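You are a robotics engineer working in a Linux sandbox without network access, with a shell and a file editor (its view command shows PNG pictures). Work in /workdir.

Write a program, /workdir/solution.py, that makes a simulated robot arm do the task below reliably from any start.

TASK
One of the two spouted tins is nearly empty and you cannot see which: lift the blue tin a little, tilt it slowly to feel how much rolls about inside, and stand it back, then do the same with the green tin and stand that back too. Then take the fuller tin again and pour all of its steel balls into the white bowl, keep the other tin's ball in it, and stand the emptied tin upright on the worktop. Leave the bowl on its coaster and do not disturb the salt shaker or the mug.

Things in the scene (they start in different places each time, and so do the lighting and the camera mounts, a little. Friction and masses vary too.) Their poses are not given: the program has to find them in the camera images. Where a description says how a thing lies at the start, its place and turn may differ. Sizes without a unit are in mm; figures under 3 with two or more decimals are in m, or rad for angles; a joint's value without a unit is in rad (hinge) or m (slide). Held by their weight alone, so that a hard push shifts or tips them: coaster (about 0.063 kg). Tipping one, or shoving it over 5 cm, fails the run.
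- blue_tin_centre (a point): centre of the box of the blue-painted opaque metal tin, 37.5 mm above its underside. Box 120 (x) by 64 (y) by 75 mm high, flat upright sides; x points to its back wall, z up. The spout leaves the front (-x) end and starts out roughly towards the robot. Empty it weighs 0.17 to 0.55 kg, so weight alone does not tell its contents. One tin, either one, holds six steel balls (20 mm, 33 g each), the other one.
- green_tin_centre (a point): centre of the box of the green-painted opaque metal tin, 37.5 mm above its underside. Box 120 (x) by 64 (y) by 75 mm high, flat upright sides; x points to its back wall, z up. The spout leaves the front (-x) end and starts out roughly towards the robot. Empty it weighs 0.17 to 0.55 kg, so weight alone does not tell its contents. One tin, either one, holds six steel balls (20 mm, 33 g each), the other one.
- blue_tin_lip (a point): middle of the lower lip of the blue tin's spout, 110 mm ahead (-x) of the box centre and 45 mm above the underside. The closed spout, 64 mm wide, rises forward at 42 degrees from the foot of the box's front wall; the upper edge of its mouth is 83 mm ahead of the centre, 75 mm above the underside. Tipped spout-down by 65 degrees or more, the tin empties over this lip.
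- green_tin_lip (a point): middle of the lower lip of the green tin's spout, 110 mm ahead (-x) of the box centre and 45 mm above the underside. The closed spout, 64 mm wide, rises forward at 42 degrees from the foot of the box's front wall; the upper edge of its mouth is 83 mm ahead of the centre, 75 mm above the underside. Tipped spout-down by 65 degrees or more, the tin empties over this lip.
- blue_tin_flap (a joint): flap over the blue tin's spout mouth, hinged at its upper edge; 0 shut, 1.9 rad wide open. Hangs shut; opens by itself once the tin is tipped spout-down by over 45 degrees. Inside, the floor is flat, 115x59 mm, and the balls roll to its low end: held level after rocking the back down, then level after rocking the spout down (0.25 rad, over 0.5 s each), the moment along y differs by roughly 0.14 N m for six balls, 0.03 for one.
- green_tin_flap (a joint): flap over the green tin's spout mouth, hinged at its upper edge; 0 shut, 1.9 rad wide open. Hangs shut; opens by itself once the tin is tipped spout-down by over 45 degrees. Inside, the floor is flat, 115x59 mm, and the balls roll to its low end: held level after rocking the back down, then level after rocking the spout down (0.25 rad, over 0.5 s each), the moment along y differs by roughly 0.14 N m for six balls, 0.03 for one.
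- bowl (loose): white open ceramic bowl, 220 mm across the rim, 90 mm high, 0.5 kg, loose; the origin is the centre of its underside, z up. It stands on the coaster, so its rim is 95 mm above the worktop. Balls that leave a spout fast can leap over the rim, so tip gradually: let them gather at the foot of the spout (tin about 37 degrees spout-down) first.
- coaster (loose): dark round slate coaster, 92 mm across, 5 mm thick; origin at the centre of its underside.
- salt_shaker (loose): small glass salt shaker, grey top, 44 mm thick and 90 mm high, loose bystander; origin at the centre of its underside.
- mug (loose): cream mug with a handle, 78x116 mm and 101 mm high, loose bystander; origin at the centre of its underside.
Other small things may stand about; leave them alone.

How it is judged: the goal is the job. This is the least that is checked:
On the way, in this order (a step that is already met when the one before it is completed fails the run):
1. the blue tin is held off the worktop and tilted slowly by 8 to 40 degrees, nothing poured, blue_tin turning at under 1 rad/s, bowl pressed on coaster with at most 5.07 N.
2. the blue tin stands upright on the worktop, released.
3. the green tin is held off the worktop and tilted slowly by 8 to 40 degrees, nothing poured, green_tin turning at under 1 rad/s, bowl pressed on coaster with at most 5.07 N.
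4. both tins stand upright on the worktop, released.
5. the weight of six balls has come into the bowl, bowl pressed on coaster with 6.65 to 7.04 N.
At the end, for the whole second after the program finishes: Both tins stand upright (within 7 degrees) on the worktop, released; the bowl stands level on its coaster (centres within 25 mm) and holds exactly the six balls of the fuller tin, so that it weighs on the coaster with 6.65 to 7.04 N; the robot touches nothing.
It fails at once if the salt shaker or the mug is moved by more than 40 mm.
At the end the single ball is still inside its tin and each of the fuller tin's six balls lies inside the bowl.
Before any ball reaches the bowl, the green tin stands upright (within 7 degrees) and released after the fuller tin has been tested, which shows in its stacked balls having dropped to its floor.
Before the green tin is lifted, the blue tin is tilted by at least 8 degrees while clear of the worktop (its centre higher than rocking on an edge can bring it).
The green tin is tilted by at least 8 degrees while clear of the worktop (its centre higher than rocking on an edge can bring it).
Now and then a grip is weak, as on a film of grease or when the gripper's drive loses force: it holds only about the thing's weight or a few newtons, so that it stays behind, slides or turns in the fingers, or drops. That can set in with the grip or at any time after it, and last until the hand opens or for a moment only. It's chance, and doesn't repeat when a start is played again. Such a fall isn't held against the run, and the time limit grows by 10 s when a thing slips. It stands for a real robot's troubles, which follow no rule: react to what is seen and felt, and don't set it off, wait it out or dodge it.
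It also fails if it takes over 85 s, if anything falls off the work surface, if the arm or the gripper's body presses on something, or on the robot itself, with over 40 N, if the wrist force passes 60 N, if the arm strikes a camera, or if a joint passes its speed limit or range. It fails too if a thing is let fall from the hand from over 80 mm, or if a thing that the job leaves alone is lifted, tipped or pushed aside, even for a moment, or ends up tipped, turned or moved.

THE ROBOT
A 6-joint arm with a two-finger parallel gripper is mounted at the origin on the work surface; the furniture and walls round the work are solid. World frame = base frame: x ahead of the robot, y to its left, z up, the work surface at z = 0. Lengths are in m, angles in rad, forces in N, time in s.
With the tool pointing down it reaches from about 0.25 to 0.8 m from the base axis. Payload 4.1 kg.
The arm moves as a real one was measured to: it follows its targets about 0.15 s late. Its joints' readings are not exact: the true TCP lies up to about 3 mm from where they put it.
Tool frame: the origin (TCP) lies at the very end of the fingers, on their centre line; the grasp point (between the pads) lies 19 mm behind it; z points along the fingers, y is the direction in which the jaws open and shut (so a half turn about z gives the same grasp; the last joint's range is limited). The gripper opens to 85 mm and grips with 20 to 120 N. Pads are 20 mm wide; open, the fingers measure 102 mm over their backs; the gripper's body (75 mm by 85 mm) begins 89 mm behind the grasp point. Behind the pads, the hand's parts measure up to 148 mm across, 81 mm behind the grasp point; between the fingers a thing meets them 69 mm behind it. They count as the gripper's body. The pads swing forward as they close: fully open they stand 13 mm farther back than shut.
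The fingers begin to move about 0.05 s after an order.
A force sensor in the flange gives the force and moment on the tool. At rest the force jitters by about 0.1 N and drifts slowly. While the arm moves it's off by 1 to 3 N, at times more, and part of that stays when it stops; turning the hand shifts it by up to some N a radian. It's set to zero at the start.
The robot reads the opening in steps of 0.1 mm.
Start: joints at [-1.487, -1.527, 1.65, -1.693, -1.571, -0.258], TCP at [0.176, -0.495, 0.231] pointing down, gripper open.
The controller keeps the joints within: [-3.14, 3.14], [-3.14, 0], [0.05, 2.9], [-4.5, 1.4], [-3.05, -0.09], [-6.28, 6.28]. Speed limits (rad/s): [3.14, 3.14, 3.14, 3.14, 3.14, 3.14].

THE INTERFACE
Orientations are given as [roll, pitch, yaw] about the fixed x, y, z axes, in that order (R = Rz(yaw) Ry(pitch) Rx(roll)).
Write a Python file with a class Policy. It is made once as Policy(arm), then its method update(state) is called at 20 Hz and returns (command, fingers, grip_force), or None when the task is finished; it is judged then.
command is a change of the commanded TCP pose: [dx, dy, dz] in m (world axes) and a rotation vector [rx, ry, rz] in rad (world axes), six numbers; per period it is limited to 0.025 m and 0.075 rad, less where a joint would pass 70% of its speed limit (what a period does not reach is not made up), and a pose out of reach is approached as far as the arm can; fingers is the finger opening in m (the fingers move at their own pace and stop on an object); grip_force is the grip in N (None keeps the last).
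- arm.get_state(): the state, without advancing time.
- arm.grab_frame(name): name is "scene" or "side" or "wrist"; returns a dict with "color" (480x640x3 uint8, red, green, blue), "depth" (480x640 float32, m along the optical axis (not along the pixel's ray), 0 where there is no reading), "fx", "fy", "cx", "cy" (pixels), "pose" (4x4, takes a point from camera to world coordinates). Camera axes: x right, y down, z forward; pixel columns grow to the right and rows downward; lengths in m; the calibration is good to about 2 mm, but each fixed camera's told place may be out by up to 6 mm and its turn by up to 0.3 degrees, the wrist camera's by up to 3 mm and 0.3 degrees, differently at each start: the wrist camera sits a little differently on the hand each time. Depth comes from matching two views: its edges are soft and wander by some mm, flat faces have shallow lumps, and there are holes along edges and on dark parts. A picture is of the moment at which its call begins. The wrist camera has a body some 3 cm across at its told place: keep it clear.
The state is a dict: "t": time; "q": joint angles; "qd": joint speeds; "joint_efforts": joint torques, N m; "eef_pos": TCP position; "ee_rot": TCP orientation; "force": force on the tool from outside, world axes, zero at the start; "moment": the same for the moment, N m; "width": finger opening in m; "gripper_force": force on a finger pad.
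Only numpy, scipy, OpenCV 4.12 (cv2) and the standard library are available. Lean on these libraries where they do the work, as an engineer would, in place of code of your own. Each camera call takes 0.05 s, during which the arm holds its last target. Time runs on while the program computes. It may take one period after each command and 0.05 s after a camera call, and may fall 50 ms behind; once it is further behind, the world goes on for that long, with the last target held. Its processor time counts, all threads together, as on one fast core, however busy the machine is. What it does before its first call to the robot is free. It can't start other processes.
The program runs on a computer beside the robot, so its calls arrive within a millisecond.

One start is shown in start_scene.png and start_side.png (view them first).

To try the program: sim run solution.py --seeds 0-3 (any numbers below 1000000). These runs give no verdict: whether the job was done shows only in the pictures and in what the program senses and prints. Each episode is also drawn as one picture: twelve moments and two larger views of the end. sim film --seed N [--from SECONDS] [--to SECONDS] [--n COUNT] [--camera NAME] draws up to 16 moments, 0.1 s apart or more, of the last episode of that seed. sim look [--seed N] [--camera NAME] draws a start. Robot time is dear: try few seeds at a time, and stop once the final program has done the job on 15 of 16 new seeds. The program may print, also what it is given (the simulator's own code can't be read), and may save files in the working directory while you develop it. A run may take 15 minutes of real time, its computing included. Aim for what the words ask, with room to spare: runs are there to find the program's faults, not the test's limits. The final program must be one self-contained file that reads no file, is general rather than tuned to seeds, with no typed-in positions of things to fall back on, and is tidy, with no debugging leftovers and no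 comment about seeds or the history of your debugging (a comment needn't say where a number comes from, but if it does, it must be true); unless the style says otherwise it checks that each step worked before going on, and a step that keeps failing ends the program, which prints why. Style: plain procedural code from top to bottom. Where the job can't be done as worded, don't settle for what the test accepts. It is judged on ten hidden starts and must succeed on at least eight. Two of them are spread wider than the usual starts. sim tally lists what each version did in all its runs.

View /workdir/start_scene.png

View /workdir/start_side.png

```bash
cd /workdir; ls -la; sim --help; sim run --help; sim look --help; sim film --help; nproc; python3 -c "import matplotlib; print(1)"
```

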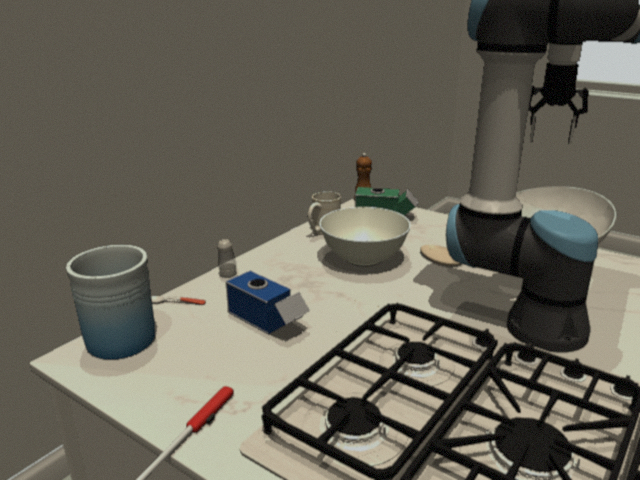

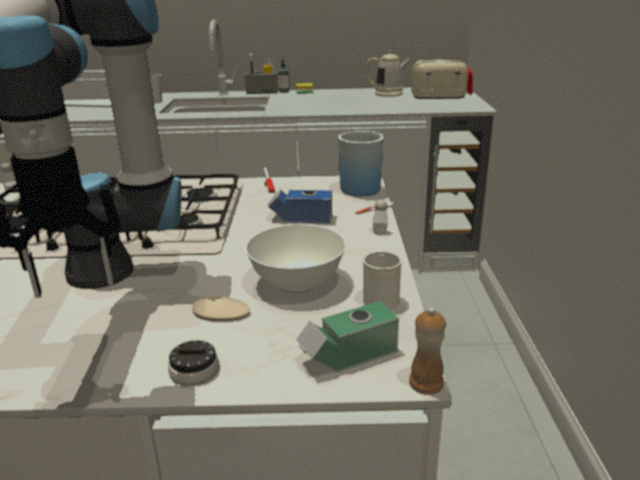

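```text
total 1020
drwxr-xr-x  3 agent agent   4096 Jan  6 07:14 .
drwxr-xr-x 23 root  root    4096 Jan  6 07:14 ..
drwxr-xr-x  2 agent agent   4096 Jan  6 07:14 pics
-rw-r--r--  1 agent agent 519451 Jan  1  1970 start_scene.png
-rw-r--r--  1 agent agent 509435 Jan  1  1970 start_side.png
usage: sim [-h] {run,look,film,tally} ...

positional arguments:
  {run,look,film,tally}

options:
  -h, --help            show this help message and exit
usage: sim run [-h] [--seeds SEEDS] [--film] program

positional arguments:
  program

options:
  -h, --help     show this help message and exit
  --seeds SEEDS
  --film
usage: sim look [-h] [--seed SEED] [--camera CAMERA]

options:
  -h, --help       show this help message and exit
  --seed SEED
  --camera CAMERA
usage: sim film [-h] [--seed SEED] [--from START] [--to STOP] [--n N]
                [--camera CAMERA]

options:
  -h, --help       show this help message and exit
  --seed SEED
  --from START
  --to STOP
  --n N
  --camera CAMERA
4
Traceback (most recent call last):
  File "<string>", line 1, in <module>
    import matplotlib; print(1)
    ^^^^^^^^^^^^^^^^^
ModuleNotFoundError: No module named 'matplotlib'
```

```bash
cd /workdir; for s in 1 2 3 4 5 6; do sim look --seed $s --camera side; done; sim look --seed 1 --camera wrist; sim look --seed 1; ls pics; sim tally; python3 -c "import cv2,scipy,numpy;print(cv2.__version__,scipy.__version__,numpy.__version__)"
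```

```text
picture: /workdir/pics/look_1.png
picture: /workdir/pics/look_2.png
picture: /workdir/pics/look_3.png
picture: /workdir/pics/look_4.png
picture: /workdir/pics/look_5.png
picture: /workdir/pics/look_6.png
picture: /workdir/pics/look_7.png
picture: /workdir/pics/look_8.png
look_1.png
look_2.png
look_3.png
look_4.png
look_5.png
look_6.png
look_7.png
look_8.png
no runs yet
4.12.0 1.16.1 2.3.5
```

```bash
cd /workdir; python3 -c "
import cv2,numpy as np
im=[cv2.resize(cv2.imread(f'pics/look_{i}.png'),(640,480)) for i in range(1,9)]+[np.zeros((480,640,3),np.uint8)]
cv2.imwrite('m.png',np.vstack([np.hstack(im[i:i+3]) for i in (0,3,6)]))"
```

View /workdir/m.png

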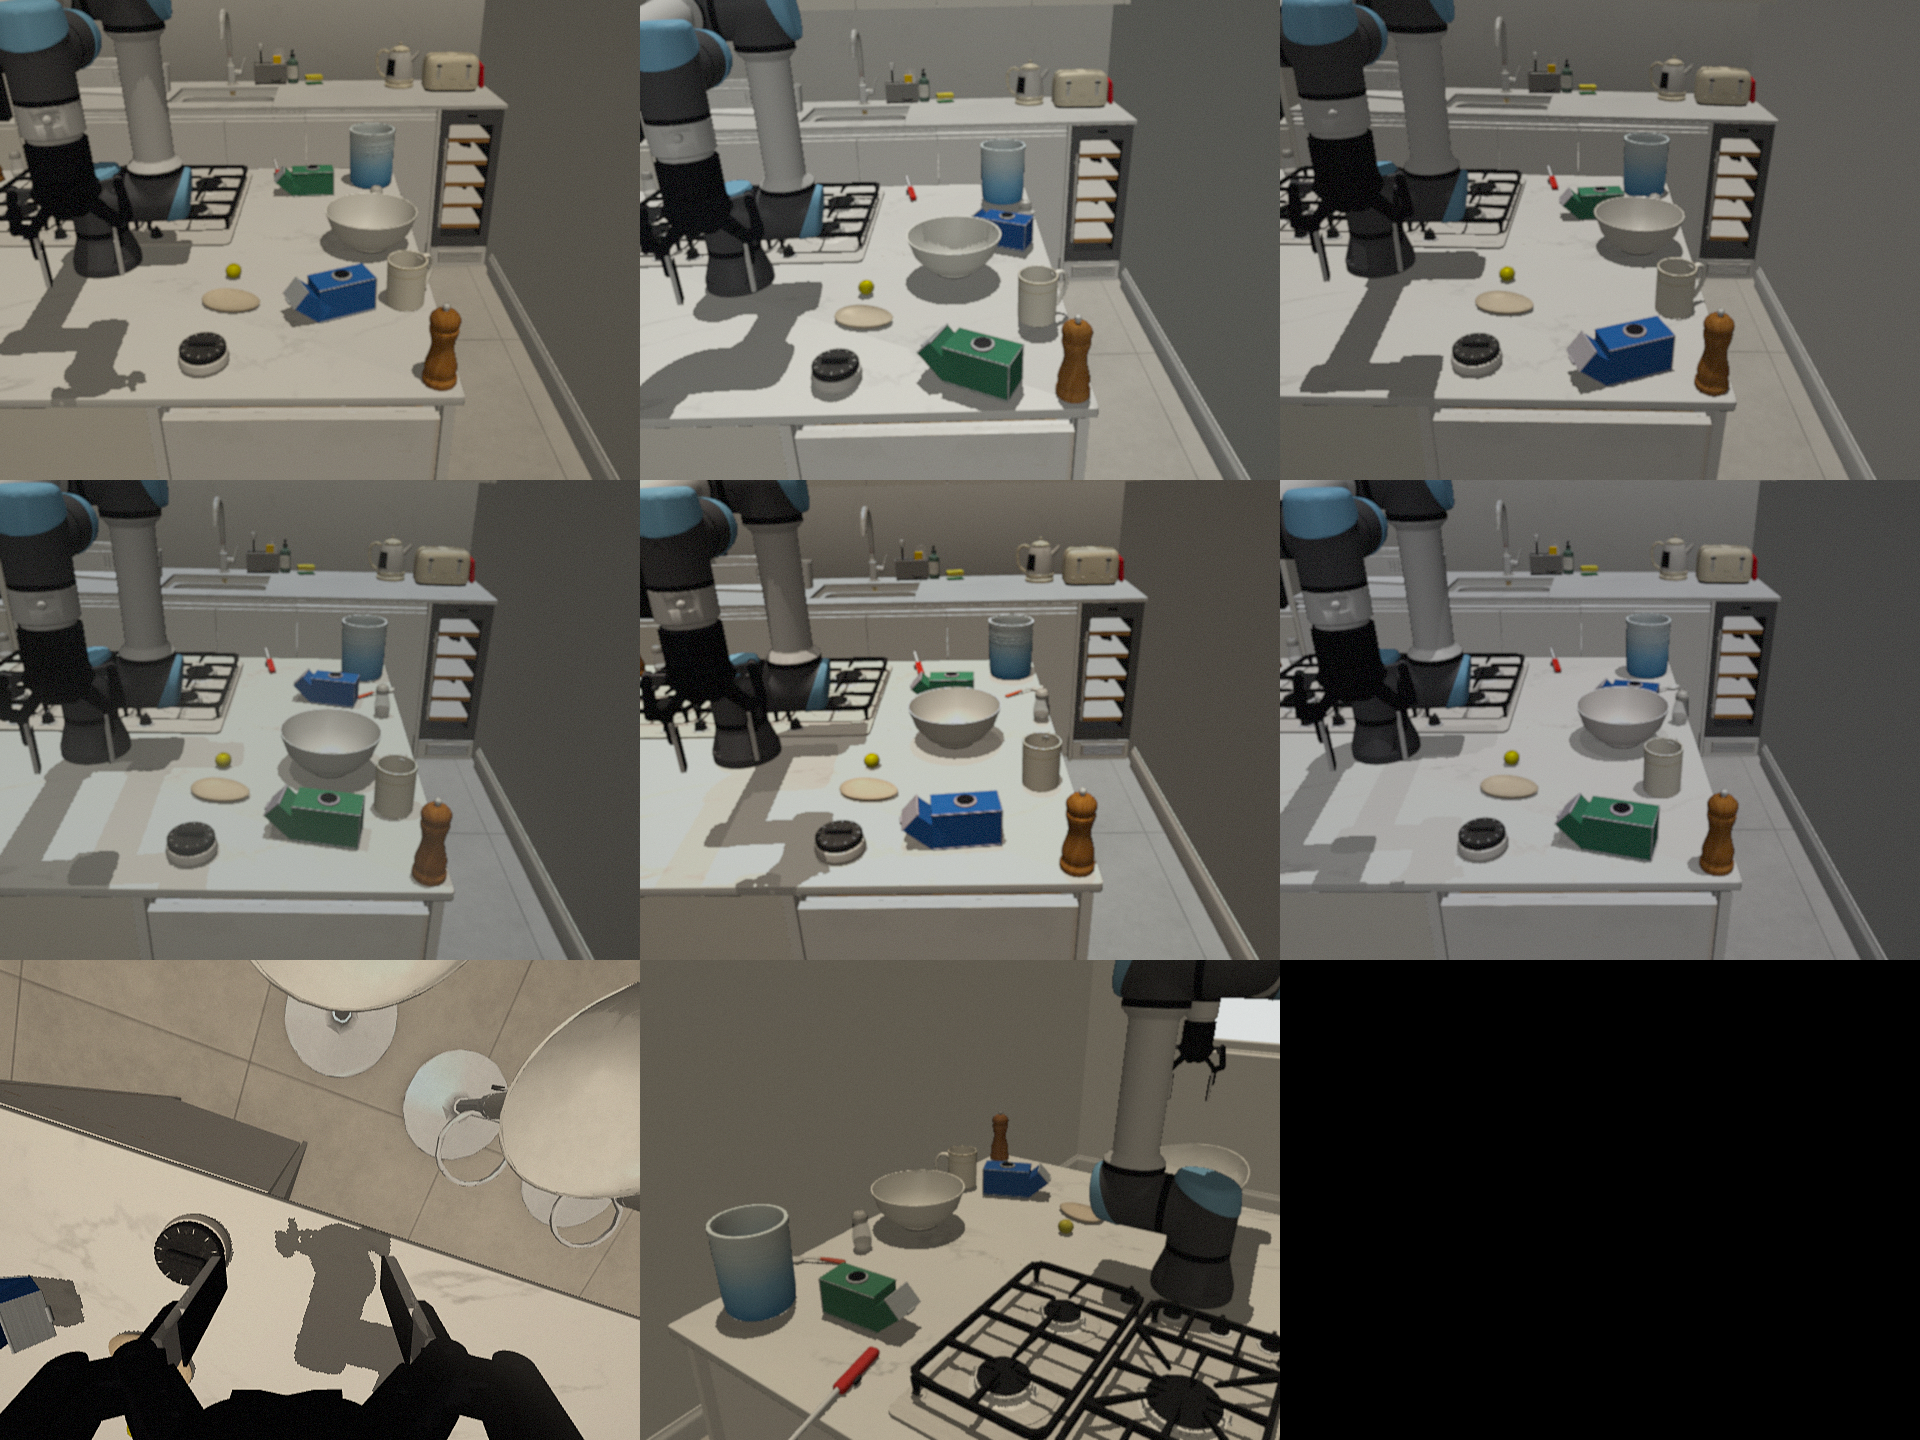

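```bash
cd /workdir; mkdir -p d; cat > cap.py <<'E'
import numpy as np, pickle, time, os
class Policy:
    def __init__(s, arm):
        s.arm=arm
    def update(s, st):
        fr={n:s.arm.grab_frame(n) for n in ('scene','side','wrist')}
        print(st)
        for n,f in fr.items(): print(n,f['fx'],f['fy'],f['cx'],f['cy'],np.round(f['pose'],3))
        k=len([x for x in os.listdir('/workdir/d') if x.startswith('cap')])
        pickle.dump((fr,st),open(f'/workdir/d/cap{k}_{os.getpid()}.pkl','wb'))
        return None
E
sim run cap.py --seeds 0-5 | head -150; ls d
```

```text
seed 0: ran (1.45 s)
  peaks (forces smoothed over 0.04 s; joint_speed as a share of its limit): {'wrist_N': 0.02, 'joint_speed': 0.0}
  printed:
    {'t': 0.0, 'q': array([-1.487112, -1.527108,  1.649616, -1.6932  , -1.5708  , -0.25812 ]), 'qd': array([-7.32975855e-05, -6.70028832e-04, -1.10352851e-03,  6.60979785e-05,
           -1.26070689e-03, -7.93430285e-05]), 'joint_efforts': array([ 3.49134078e-02, -2.48612347e+01, -2.29459067e+01, -2.55872710e+00,
           -2.03354211e-03,  1.71621822e-02]), 'eef_pos': array([ 0.17595783, -0.49461468,  0.23115494]), 'ee_rot': array([-3.14156957e+00,  1.01808248e-04, -1.22899200e+00]), 'force': array([0., 0., 0.]), 'moment': array([-4.26964389e-05, -6.00752536e-04,  3.63401457e-04]), 'gripper_force': 0.0, 'width': 0.085412}
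    scene 579.1533644551698 579.1533644551698 320.6032229971269 237.83052539951186 [[-0.84  -0.201  0.503 -0.196]
     [-0.541  0.352 -0.764  1.025]
     [-0.024 -0.914 -0.404  0.611]
     [ 0.     0.     0.     1.   ]]
    side 578.2953702010865 578.2953702010865 321.24502649483725 237.1563822551236 [[ 1.    -0.026  0.008  0.486]
     [-0.018 -0.41   0.912 -1.186]
     [-0.021 -0.912 -0.411  0.614]
     [ 0.     0.     0.     1.   ]]
    wrist 347.32556944000646 347.32556944000646 320.4944801495674 250.98417740277833 [[-0.942 -0.322 -0.094  0.198]
     [-0.335  0.904  0.265 -0.577]
     [-0.     0.281 -0.96   0.419]
     [ 0.     0.     0.     1.   ]]
seed 1: ran (1.45 s)
  peaks (forces smoothed over 0.04 s; joint_speed as a share of its limit): {'wrist_N': 0.02, 'joint_speed': 0.0}
  printed:
    {'t': 0.0, 'q': array([-1.4871  , -1.527096,  1.649604, -1.693212, -1.5708  , -0.258096]), 'qd': array([-0.00077706, -0.00017392, -0.00095343,  0.0004473 ,  0.00069765,
            0.00080865]), 'joint_efforts': array([  0.04421221, -24.91746456, -22.92468363,  -2.55235901,
             0.04535109,   0.03994171]), 'eef_pos': array([ 0.1759645 , -0.49462134,  0.23115592]), 'ee_rot': array([-3.14157264e+00,  9.02062690e-05, -1.22900400e+00]), 'force': array([0., 0., 0.]), 'moment': array([0.00696306, 0.00464177, 0.00262376]), 'gripper_force': 0.0, 'width': 0.085412}
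    scene 579.1533644551698 579.1533644551698 320.6032229971269 237.83052539951186 [[-0.821 -0.229  0.522 -0.179]
     [-0.57   0.337 -0.749  1.043]
     [-0.005 -0.913 -0.407  0.614]
     [ 0.     0.     0.     1.   ]]
    side 578.2953702010865 578.2953702010865 321.24502649483725 237.1563822551236 [[ 1.    -0.009 -0.004  0.504]
     [-0.    -0.441  0.898 -1.181]
     [-0.01  -0.898 -0.441  0.637]
     [ 0.     0.     0.     1.   ]]
    wrist 347.32556944000646 347.32556944000646 320.4944801495674 250.98417740277833 [[-0.942 -0.322 -0.094  0.198]
     [-0.335  0.904  0.265 -0.577]
     [-0.     0.281 -0.96   0.419]
     [ 0.     0.     0.     1.   ]]
seed 2: ran (1.45 s)
  peaks (forces smoothed over 0.04 s; joint_speed as a share of its limit): {'wrist_N': 0.02, 'joint_speed': 0.0}
  printed:
    {'t': 0.0, 'q': array([-1.487076, -1.527096,  1.649604, -1.6932  , -1.570812, -0.258084]), 'qd': array([-0.00090397, -0.00080933,  0.0005628 ,  0.00085685,  0.00020453,
           -0.00082767]), 'joint_efforts': array([ 3.50674522e-02, -2.49552629e+01, -2.29475825e+01, -2.55958194e+00,
            1.85737210e-03, -3.08783903e-02]), 'eef_pos': array([ 0.17597237, -0.49461373,  0.23115472]), 'ee_rot': array([-3.14158118e+00,  1.04871820e-04, -1.22899200e+00]), 'force': array([0., 0., 0.]), 'moment': array([-0.00010689,  0.00101158,  0.00076283]), 'gripper_force': 0.0, 'width': 0.085412}
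    scene 579.1533644551698 579.1533644551698 320.6032229971269 237.83052539951186 [[-0.826 -0.233  0.513 -0.2  ]
     [-0.564  0.338 -0.754  1.025]
     [ 0.002 -0.912 -0.411  0.62 ]
     [ 0.     0.     0.     1.   ]]
    side 578.2953702010865 578.2953702010865 321.24502649483725 237.1563822551236 [[ 1.    -0.018  0.004  0.509]
     [-0.011 -0.408  0.913 -1.186]
     [-0.015 -0.913 -0.408  0.632]
     [ 0.     0.     0.     1.   ]]
    wrist 347.32556944000646 347.32556944000646 320.4944801495674 250.98417740277833 [[-0.942 -0.322 -0.094  0.198]
     [-0.335  0.904  0.265 -0.577]
     [-0.     0.281 -0.96   0.419]
     [ 0.     0.     0.     1.   ]]
seed 3: ran (1.45 s)
  peaks (forces smoothed over 0.04 s; joint_speed as a share of its limit): {'wrist_N': 0.02, 'joint_speed': 0.0}
  printed:
    {'t': 0.0, 'q': array([-1.487088, -1.527096,  1.649592, -1.6932  , -1.570776, -0.258096]), 'qd': array([-1.07157466e-03,  1.55162157e-04,  2.70005133e-05,  1.05943077e-03,
           -6.13175306e-04, -5.88672877e-04]), 'joint_efforts': array([-8.22146848e-04, -2.50187678e+01, -2.29572429e+01, -2.51147417e+00,
            2.20922475e-02, -6.13938918e-03]), 'eef_pos': array([ 0.17597786, -0.49461918,  0.23116058]), 'ee_rot': array([-3.14154943e+00,  8.40805070e-05, -1.22899200e+00]), 'force': array([0., 0., 0.]), 'moment': array([-0.00548163,  0.00085857,  0.00417879]), 'gripper_force': 0.0, 'width': 0.085412}
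    scene 579.1533644551698 579.1533644551698 320.6032229971269 237.83052539951186 [[-0.819 -0.247  0.518 -0.191]
     [-0.573  0.319 -0.755  1.036]
     [ 0.021 -0.915 -0.403  0.624]
     [ 0.     0.     0.     1.   ]]
    side 578.2953702010865 578.2953702010865 321.24502649483725 237.1563822551236 [[ 1.     0.019  0.019  0.486]
     [-0.009 -0.426  0.905 -1.189]
     [ 0.026 -0.905 -0.426  0.629]
     [ 0.     0.     0.     1.   ]]
    wrist 347.32556944000646 347.32556944000646 320.4944801495674 250.98417740277833 [[-0.942 -0.322 -0.094  0.198]
     [-0.335  0.904  0.265 -0.577]
     [-0.     0.281 -0.96   0.419]
     [ 0.     0.     0.     1.   ]]
seed 4: ran (1.45 s)
  peaks (forces smoothed over 0.04 s; joint_speed as a share of its limit): {'wrist_N': 0.02, 'joint_speed': 0.0}
  printed:
    {'t': 0.0, 'q': array([-1.4871  , -1.527096,  1.649604, -1.693188, -1.570788, -0.258096]), 'qd': array([-6.93436229e-04, -1.12332407e-04, -3.73846007e-04,  3.53865325e-05,
           -8.81848168e-04,  1.62740595e-04]), 'joint_efforts': array([ 2.75892392e-02, -2.49885335e+01, -2.29574350e+01, -2.54257713e+00,
           -3.64912484e-02, -2.34552762e-02]), 'eef_pos': array([ 0.17596757, -0.49461365,  0.23115352]), 'ee_rot': array([-3.14155491e+00,  1.10348453e-04, -1.22900400e+00]), 'force': array([0., 0., 0.]), 'moment': array([ 0.0009724 , -0.00181871,  0.00851067]), 'gripper_force': 0.0, 'width': 0.085412}
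    scene 579.1533644551698 579.1533644551698 320.6032229971269 237.83052539951186 [[-0.827 -0.24   0.509 -0.184]
     [-0.563  0.34  -0.753  1.047]
     [ 0.007 -0.909 -0.416  0.635]
     [ 0.     0.     0.     1.   ]]
    side 578.2953702010865 578.2953702010865 321.24502649483725 237.1563822551236 [[ 1.     0.016  0.014  0.493]
     [-0.006 -0.423  0.906 -1.18 ]
     [ 0.02  -0.906 -0.423  0.637]
     [ 0.     0.     0.     1.   ]]
    wrist 347.32556944000646 347.32556944000646 320.4944801495674 250.98417740277833 [[-0.942 -0.322 -0.094  0.198]
     [-0.335  0.904  0.265 -0.577]
     [-0.     0.281 -0.96   0.419]
     [ 0.     0.     0.     1.   ]]
seed 5: ran (1.45 s)
  peaks (forces smoothed over 0.04 s; joint_speed as a share of its limit): {'wrist_N': 0.02, 'joint_speed': 0.0}
  printed:
    {'t': 0.0, 'q': array([-1.487088, -1.527108,  1.649604, -1.693212, -1.570788, -0.25812 ]), 'qd': array([-3.05668691e-04,  7.20737087e-04, -5.80532002e-04, -4.18678250e-04,
           -9.84713691e-05, -9.53443371e-05]), 'joint_efforts': array([ 3.18307442e-02, -2.50671247e+01, -2.30003847e+01, -2.52281312e+00,
           -4.80001699e-02,  1.99735015e-02]), 'eef_pos': array([ 0.17597406, -0.4946181 ,  0.23116201]), 'ee_rot': array([-3.14156410e+00,  7.55401702e-05, -1.22896800e+00]), 'force': array([0., 0., 0.]), 'moment': array([-0.00819059, -0.00288072, -0.00069877]), 'gripper_force': 0.0, 'width': 0.085412}
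    scene 579.1533644551698 579.1533644551698 320.6032229971269 237.83052539951186 [[-0.821 -0.21   0.53  -0.189]
     [-0.57   0.32  -0.756  1.053]
     [-0.011 -0.924 -0.383  0.612]
     [ 0.     0.     0.     1.   ]]
    side 578.2953702010865 578.2953702010865 321.24502649483725 237.1563822551236 [[ 1.    -0.013 -0.015  0.515]
     [ 0.008 -0.41   0.912 -1.192]
     [-0.018 -0.912 -0.41   0.623]
     [ 0.     0.     0.     1.   ]]
    wrist 347.32556944000646 347.32556944000646 320.4944801495674 250.98417740277833 [[-0.942 -0.322 -0.094  0.198]
     [-0.335  0.904  0.265 -0.577]
     [-0.     0.281 -0.96   0.419]
     [ 0.     0.     0.     1.   ]]
6 run
cap0_999.pkl
cap1_1003.pkl
cap2_1001.pkl
cap3_998.pkl
cap4_1033.pkl
cap5_1030.pkl
```

```bash
cd /workdir; cat > top.py <<'E'
import pickle,glob,numpy as np,cv2
def cloud(f):
    d=f['depth'];v,u=np.nonzero(d>0);z=d[v,u]
    P=np.c_[(u-f['cx'])/f['fx']*z,(v-f['cy'])/f['fy']*z,z]@f['pose'][:3,:3].T+f['pose'][:3,3]
    return P,f['color'][v,u]
def top(frs,res=0.002):
    im=np.zeros((int(0.9/res),int(1.4/res),3),np.uint8)
    P,C=map(np.vstack,zip(*[cloud(f) for f in frs]))
    m=(P[:,2]>-0.02)&(P[:,2]<0.25);P=P[m];C=C[m];o=np.argsort(P[:,2]);P=P[o];C=C[o]
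    r=((0.9-P[:,0])/res).astype(int);c=((0.7-P[:,1])/res).astype(int)
    m=(r>=0)&(r<im.shape[0])&(c>=0)&(c<im.shape[1])
    im[r[m],c[m]]=C[m][:,::-1]
    for k in range(15): cv2.line(im,(int(k*.1/res),0),(int(k*.1/res),im.shape[0]),(0,0,120 if k!=7 else 255))
    for k in range(9): cv2.line(im,(0,int(k*.1/res)),(im.shape[1],int(k*.1/res)),(0,0,120))
    return im
if __name__=='__main__':
    ims=[]
    for p in sorted(glob.glob('d/cap*')):
        fr,st=pickle.load(open(p,'rb'));ims.append(top([fr['scene'],fr['side']]))
    cv2.imwrite('m.png',np.vstack([np.hstack(ims[i:i+2]) for i in (0,2,4)]))
    from scipy.spatial.transform import Rotation as R
    T=np.eye(4);T[:3,:3]=R.from_euler('xyz',st['ee_rot']).as_matrix();T[:3,3]=st['eef_pos']
    print(np.round(np.linalg.inv(T)@fr['wrist']['pose'],4))
E
python3 top.py
```

View /workdir/m.png

```text
[[-3.000e-04 -9.598e-01 -2.806e-01  8.500e-02]
 [ 1.000e+00 -2.000e-04 -4.000e-04  7.300e-03]
 [ 3.000e-04 -2.806e-01  9.598e-01 -1.880e-01]
 [ 0.000e+00  0.000e+00  0.000e+00  1.000e+00]]
```

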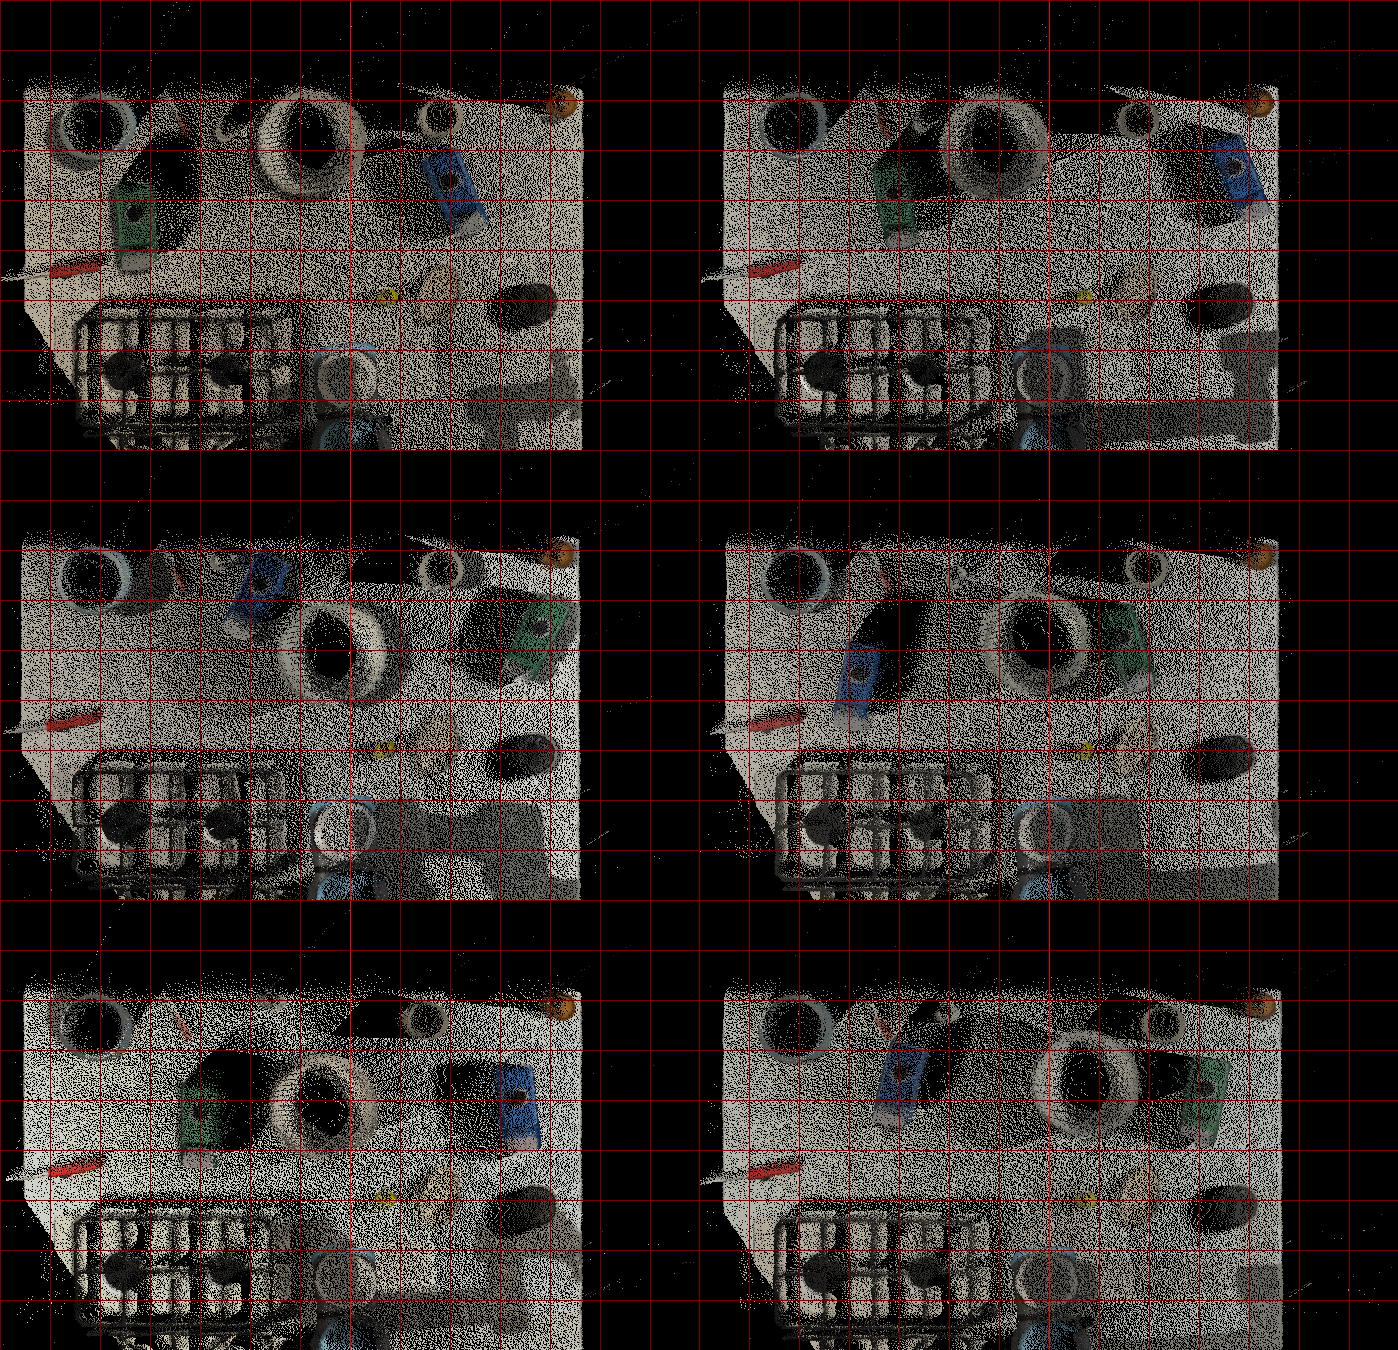

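```bash
cd /workdir; cat > kin.py <<'E'
import numpy as np
from scipy.spatial.transform import Rotation as R
from scipy.optimize import least_squares
DH=[(0.1625,0,np.pi/2),(0,-0.425,0),(0,-0.3922,0),(0.1333,0,np.pi/2),(0.0997,0,-np.pi/2),(0.0996,0,0)]
def chain(q):
    T=np.diag([-1.,-1,1,1]);o=[]
    for t,(d,a,al) in zip(q,DH):
        c,s,ca,sa=np.cos(t),np.sin(t),np.cos(al),np.sin(al)
        T=T@np.array([[c,-s*ca,s*sa,a*c],[s,c*ca,-c*sa,a*s],[0,sa,ca,d],[0,0,0,1]]);o.append(T)
    return o
q0=np.array([-1.487112, -1.527108,  1.649616, -1.6932  , -1.5708  , -0.25812 ])
T=np.eye(4);T[:3,:3]=R.from_euler('xyz',[-3.14156957e+00,  1.01808248e-04, -1.22899200e+00]).as_matrix();T[:3,3]=[ 0.17595783, -0.49461468,  0.23115494]
TOOL=np.linalg.inv(chain(q0)[-1])@T
def ik(p,Rm,q):
    def f(q):
        T=chain(q)[-1]@TOOL
        return np.r_[T[:3,3]-p,R.from_matrix(T[:3,:3]@Rm.T).as_rotvec()*.3]
    r=least_squares(f,q);return r.x,r.cost
if __name__=='__main__':
  print(np.round(TOOL,4))
  for b in [(0.45,0),(0.5,0.1),(0.62,0)]:
    for yaw in (-60,-40,-20,0,20,40,60):
        q=np.array([0,-1.5,1.6,-1.7,-1.57,0])
        for th in (0,25,50,75):
            Rt=R.from_euler('ZY',[yaw,-th],degrees=True).as_matrix()
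            p=np.array([*b,0.09])+Rt@np.array([0.1,0,-0.02])
            q,c=ik(p,Rt@np.diag([1,-1,-1]),q)
        ch=chain(q)
        print(b,yaw,np.round(q,2),c<1e-8,'w1',np.round(ch[2][:3,3],2),'w2',np.round(ch[3][:3,3],2),'w3',np.round(ch[4][:3,3],2))
E
python3 kin.py
cat > col.py <<'E'
from top import *
for p in sorted(glob.glob('d/cap*')):
    fr,st=pickle.load(open(p,'rb'))
    for n in ('scene','side'):
        P,C=cloud(fr[n]);H=cv2.cvtColor(C[None],cv2.COLOR_RGB2HSV)[0]
        m=(P[:,2]>.01)&(P[:,2]<.09)&(P[:,0]>.3)&(P[:,0]<.75)&(H[:,1]>70)
        cr=np.hypot(P[:,0]-.65,P[:,1]-.51)<.085
        for nm,k in (('blue',m&~cr&(H[:,0]>95)&(H[:,0]<135)),('crock',m&cr),('green',m&~cr&(H[:,0]>50)&(H[:,0]<95))):
            if k.sum(): print(n,nm,k.sum(),np.percentile(H[k],[10,50,90],axis=0).T.tolist())
        t=(abs(P[:,2])<.02)&(P[:,0]>.35)&(P[:,0]<.7)&(abs(P[:,1])<.45)
        print('  table',np.median(P[t,2]).round(4),P[t,2].std().round(4), 'wall',np.percentile(P[(P[:,2]>.2)&(P[:,0]>.8)&(abs(P[:,1])<.6),0],[1,50]) if n=='side' else '')
E
python3 col.py
```

```text
[[ 0.000e+00  1.000e+00 -0.000e+00 -7.000e-04]
 [-1.000e+00  0.000e+00  0.000e+00 -3.000e-04]
 [ 0.000e+00  0.000e+00  1.000e+00  2.084e-01]
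 [ 0.000e+00  0.000e+00  0.000e+00  1.000e+00]]
(0.45, 0) -60 [ 0.25 -1.19  2.4  -3.58 -2.76  0.74] True w1 [0.29 0.07 0.19] w2 [0.26 0.2  0.19] w3 [0.32 0.22 0.26]
(0.45, 0) -40 [ 0.11 -1.17  2.56 -4.16 -2.34  0.26] True w1 [0.23 0.03 0.17] w2 [0.22 0.16 0.17] w3 [0.26 0.16 0.26]
(0.45, 0) -20 [-0.24 -1.19  2.75 -4.44 -1.68  0.03] True w1 [ 0.16 -0.04  0.16] w2 [0.19 0.09 0.16] w3 [0.21 0.09 0.26]
(0.45, 0) 0 [-0.74 -1.19  2.88 -4.48 -0.86 -0.23] True w1 [ 0.08 -0.08  0.17] w2 [0.17 0.02 0.17] w3 [ 0.2  -0.    0.26]
(0.45, 0) 20 [-1.01 -1.47  2.87 -3.65 -0.34 -0.87] True w1 [ 0.06 -0.09  0.2 ] w2 [ 0.17 -0.02  0.2 ] w3 [ 0.21 -0.09  0.26]
(0.45, 0) 40 [-1.02 -1.81  2.56 -1.82 -0.3  -2.08] True w1 [ 0.1  -0.16  0.31] w2 [ 0.21 -0.09  0.31] w3 [ 0.26 -0.16  0.26]
(0.45, 0) 60 [-0.94 -1.56  2.23 -1.25 -0.49 -2.61] True w1 [ 0.18 -0.25  0.34] w2 [ 0.29 -0.17  0.34] w3 [ 0.32 -0.22  0.26]
(0.5, 0.1) -60 [ 0.43 -1.18  2.17 -2.89 -2.86  1.23] True w1 [0.34 0.16 0.23] w2 [0.29 0.28 0.23] w3 [0.37 0.32 0.26]
(0.5, 0.1) -40 [ 0.37 -1.1   2.31 -3.85 -2.58  0.44] True w1 [0.31 0.12 0.17] w2 [0.26 0.24 0.17] w3 [0.31 0.26 0.26]
(0.5, 0.1) -20 [ 0.19 -1.14  2.49 -4.19 -2.09  0.15] True w1 [0.26 0.05 0.17] w2 [0.23 0.18 0.17] w3 [0.26 0.19 0.26]
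(0.5, 0.1) 0 [-0.14 -1.18  2.64 -4.34 -1.43 -0.04] True w1 [ 0.2  -0.03  0.16] w2 [0.22 0.1  0.16] w3 [0.25 0.1  0.26]
(0.5, 0.1) 20 [-0.48 -1.2   2.68 -4.24 -0.78 -0.28] True w1 [ 0.17 -0.09  0.17] w2 [0.23 0.03 0.17] w3 [0.26 0.01 0.26]
(0.5, 0.1) 40 [-0.64 -1.32  2.63 -3.58 -0.35 -0.83] True w1 [ 0.17 -0.12  0.2 ] w2 [ 0.25 -0.02  0.2 ] w3 [ 0.31 -0.06  0.26]
(0.5, 0.1) 60 [-0.65 -1.55  2.36 -1.93 -0.29 -2.04] True w1 [ 0.22 -0.17  0.3 ] w2 [ 0.3  -0.06  0.3 ] w3 [ 0.37 -0.12  0.26]
(0.62, 0) -60 [ 0.17 -0.95  1.94 -3.47 -2.7   0.61] True w1 [0.46 0.08 0.18] w2 [0.43 0.21 0.18] w3 [0.49 0.22 0.26]
(0.62, 0) -40 [ 0.07 -1.    2.12 -3.9  -2.3   0.24] True w1 [0.4  0.03 0.17] w2 [0.39 0.16 0.17] w3 [0.43 0.16 0.26]
(0.62, 0) -20 [-0.13 -1.06  2.28 -4.09 -1.79  0.06] True w1 [ 0.34 -0.04  0.16] w2 [0.36 0.09 0.16] w3 [0.38 0.09 0.26]
(0.62, 0) 0 [-0.37 -1.09  2.35 -4.13 -1.21 -0.1 ] True w1 [ 0.29 -0.11  0.17] w2 [0.34 0.01 0.17] w3 [ 0.37 -0.    0.26]
(0.62, 0) 20 [-0.57 -1.09  2.32 -3.95 -0.7  -0.33] True w1 [ 0.28 -0.18  0.17] w2 [ 0.35 -0.07  0.17] w3 [ 0.38 -0.09  0.26]
(0.62, 0) 40 [-0.66 -1.14  2.23 -3.33 -0.34 -0.88] True w1 [ 0.28 -0.22  0.2 ] w2 [ 0.37 -0.11  0.2 ] w3 [ 0.43 -0.16  0.26]
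(0.62, 0) 60 [-0.67 -1.24  1.95 -1.8  -0.3  -2.08] True w1 [ 0.34 -0.27  0.31] w2 [ 0.43 -0.16  0.31] w3 [ 0.49 -0.22  0.26]
scene blue 1431 [[104.0, 106.0, 109.0], [125.0, 160.0, 188.0], [55.0, 59.0, 106.0]]
scene crock 1721 [[95.0, 98.0, 101.0], [75.0, 90.0, 115.0], [59.0, 72.0, 79.0]]
scene green 2868 [[63.0, 67.0, 70.0], [88.0, 104.0, 124.0], [45.0, 51.0, 94.0]]
  table -0.0053 0.0047 wall 
side blue 2747 [[104.0, 106.0, 108.0], [146.0, 184.0, 209.0], [85.0, 91.0, 130.0]]
side crock 762 [[97.0, 99.0, 101.0], [81.0, 106.0, 135.89999999999998], [84.0, 101.0, 112.0]]
side green 1110 [[67.0, 70.0, 74.0], [98.0, 122.0, 143.0], [67.0, 73.0, 105.0]]
  table -0.0018 0.0043 wall [1.38802942 1.39468542]
scene blue 1276 [[105.0, 108.0, 111.0], [127.0, 170.0, 214.0], [43.0, 48.0, 107.0]]
scene crock 2269 [[98.0, 101.0, 103.0], [80.0, 101.0, 130.0], [55.0, 62.0, 67.0]]
scene green 2459 [[67.0, 72.0, 76.0], [86.0, 108.0, 136.0], [34.0, 40.0, 94.0]]
  table 0.0006 0.0038 wall 
side blue 3574 [[104.0, 106.0, 110.0], [146.3, 189.0, 231.0], [61.0, 67.0, 142.0]]
side crock 800 [[98.0, 101.0, 104.0], [81.0, 111.0, 139.0], [77.0, 83.0, 88.0]]
side green 745 [[69.0, 74.0, 78.0], [88.0, 120.0, 149.60000000000002], [47.400000000000006, 55.0, 117.0]]
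  table -0.007 0.0059 wall [1.39002512 1.39790592]
scene blue 1038 [[106.0, 108.0, 110.0], [128.0, 170.0, 196.0], [57.0, 68.0, 94.0]]
scene crock 2198 [[98.0, 101.0, 103.0], [80.0, 99.0, 126.0], [51.0, 87.0, 112.0]]
scene green 697 [[67.0, 70.0, 74.0], [89.0, 110.0, 128.39999999999998], [48.0, 54.0, 74.0]]
  table -0.0052 0.0045 wall 
side blue 1126 [[105.0, 107.0, 110.0], [97.0, 177.0, 208.0], [71.0, 86.0, 146.0]]
side crock 953 [[99.0, 101.0, 103.0], [84.0, 114.0, 148.0], [97.0, 112.0, 122.0]]
side green 4022 [[71.0, 74.0, 77.0], [105.0, 129.0, 150.0], [59.0, 68.0, 121.0]]
  table 0.0015 0.0042 wall [1.38073818 1.38938835]
scene blue 2376 [[108.0, 109.0, 112.0], [85.0, 99.0, 136.0], [71.0, 77.0, 119.0]]
scene crock 1475 [[99.0, 101.0, 104.0], [72.0, 78.0, 89.0], [72.0, 83.0, 91.0]]
scene green 230 [[65.0, 68.0, 71.0], [73.0, 84.5, 93.0], [61.0, 89.0, 93.1]]
  table -0.0032 0.0044 wall 
side blue 1373 [[105.0, 107.0, 110.0], [115.0, 181.0, 218.0], [71.0, 77.0, 141.0]]
side crock 891 [[99.0, 101.0, 103.0], [84.0, 116.0, 147.0], [85.0, 93.0, 99.0]]
side green 2511 [[70.0, 74.0, 78.0], [99.0, 129.0, 163.0], [49.0, 55.0, 107.0]]
  table -0.0027 0.0046 wall [1.38434826 1.39111662]
scene blue 1292 [[105.0, 108.0, 111.0], [127.0, 168.0, 213.0], [44.0, 49.0, 138.9000000000001]]
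scene crock 2015 [[96.0, 100.0, 103.0], [77.0, 95.0, 127.0], [53.0, 60.0, 65.0]]
scene green 2366 [[65.0, 69.0, 74.0], [91.0, 109.0, 140.0], [37.0, 43.0, 128.0]]
  table 0.0026 0.0036 wall 
side blue 3886 [[104.0, 106.0, 109.0], [148.0, 188.0, 225.0], [68.0, 75.0, 162.0]]
side crock 847 [[97.0, 100.0, 103.0], [81.0, 108.0, 142.39999999999998], [66.0, 82.0, 92.0]]
side green 535 [[68.0, 71.0, 74.0], [86.0, 123.0, 147.60000000000002], [55.0, 70.0, 140.0]]
  table 0.0032 0.0037 wall [1.37826876 1.38626173]
scene blue 1648 [[105.0, 107.0, 110.0], [77.0, 96.0, 148.0], [54.0, 60.0, 121.0]]
scene crock 1840 [[97.0, 100.0, 103.0], [75.0, 91.0, 116.0], [57.0, 69.0, 76.0]]
scene green 291 [[58.0, 67.0, 69.0], [73.0, 86.0, 98.0], [45.0, 97.0, 103.0]]
  table 0.0018 0.0032 wall 
side blue 1497 [[105.0, 107.0, 110.0], [94.0, 115.0, 156.0], [73.0, 79.0, 139.0]]
side crock 712 [[98.0, 101.0, 103.0], [78.0, 94.0, 110.89999999999998], [79.0, 88.0, 95.0]]
side green 2484 [[66.0, 71.0, 73.0], [74.0, 91.0, 111.0], [65.0, 75.0, 120.0]]
  table -0.0002 0.0048 wall [1.37724428 1.38830672]
```

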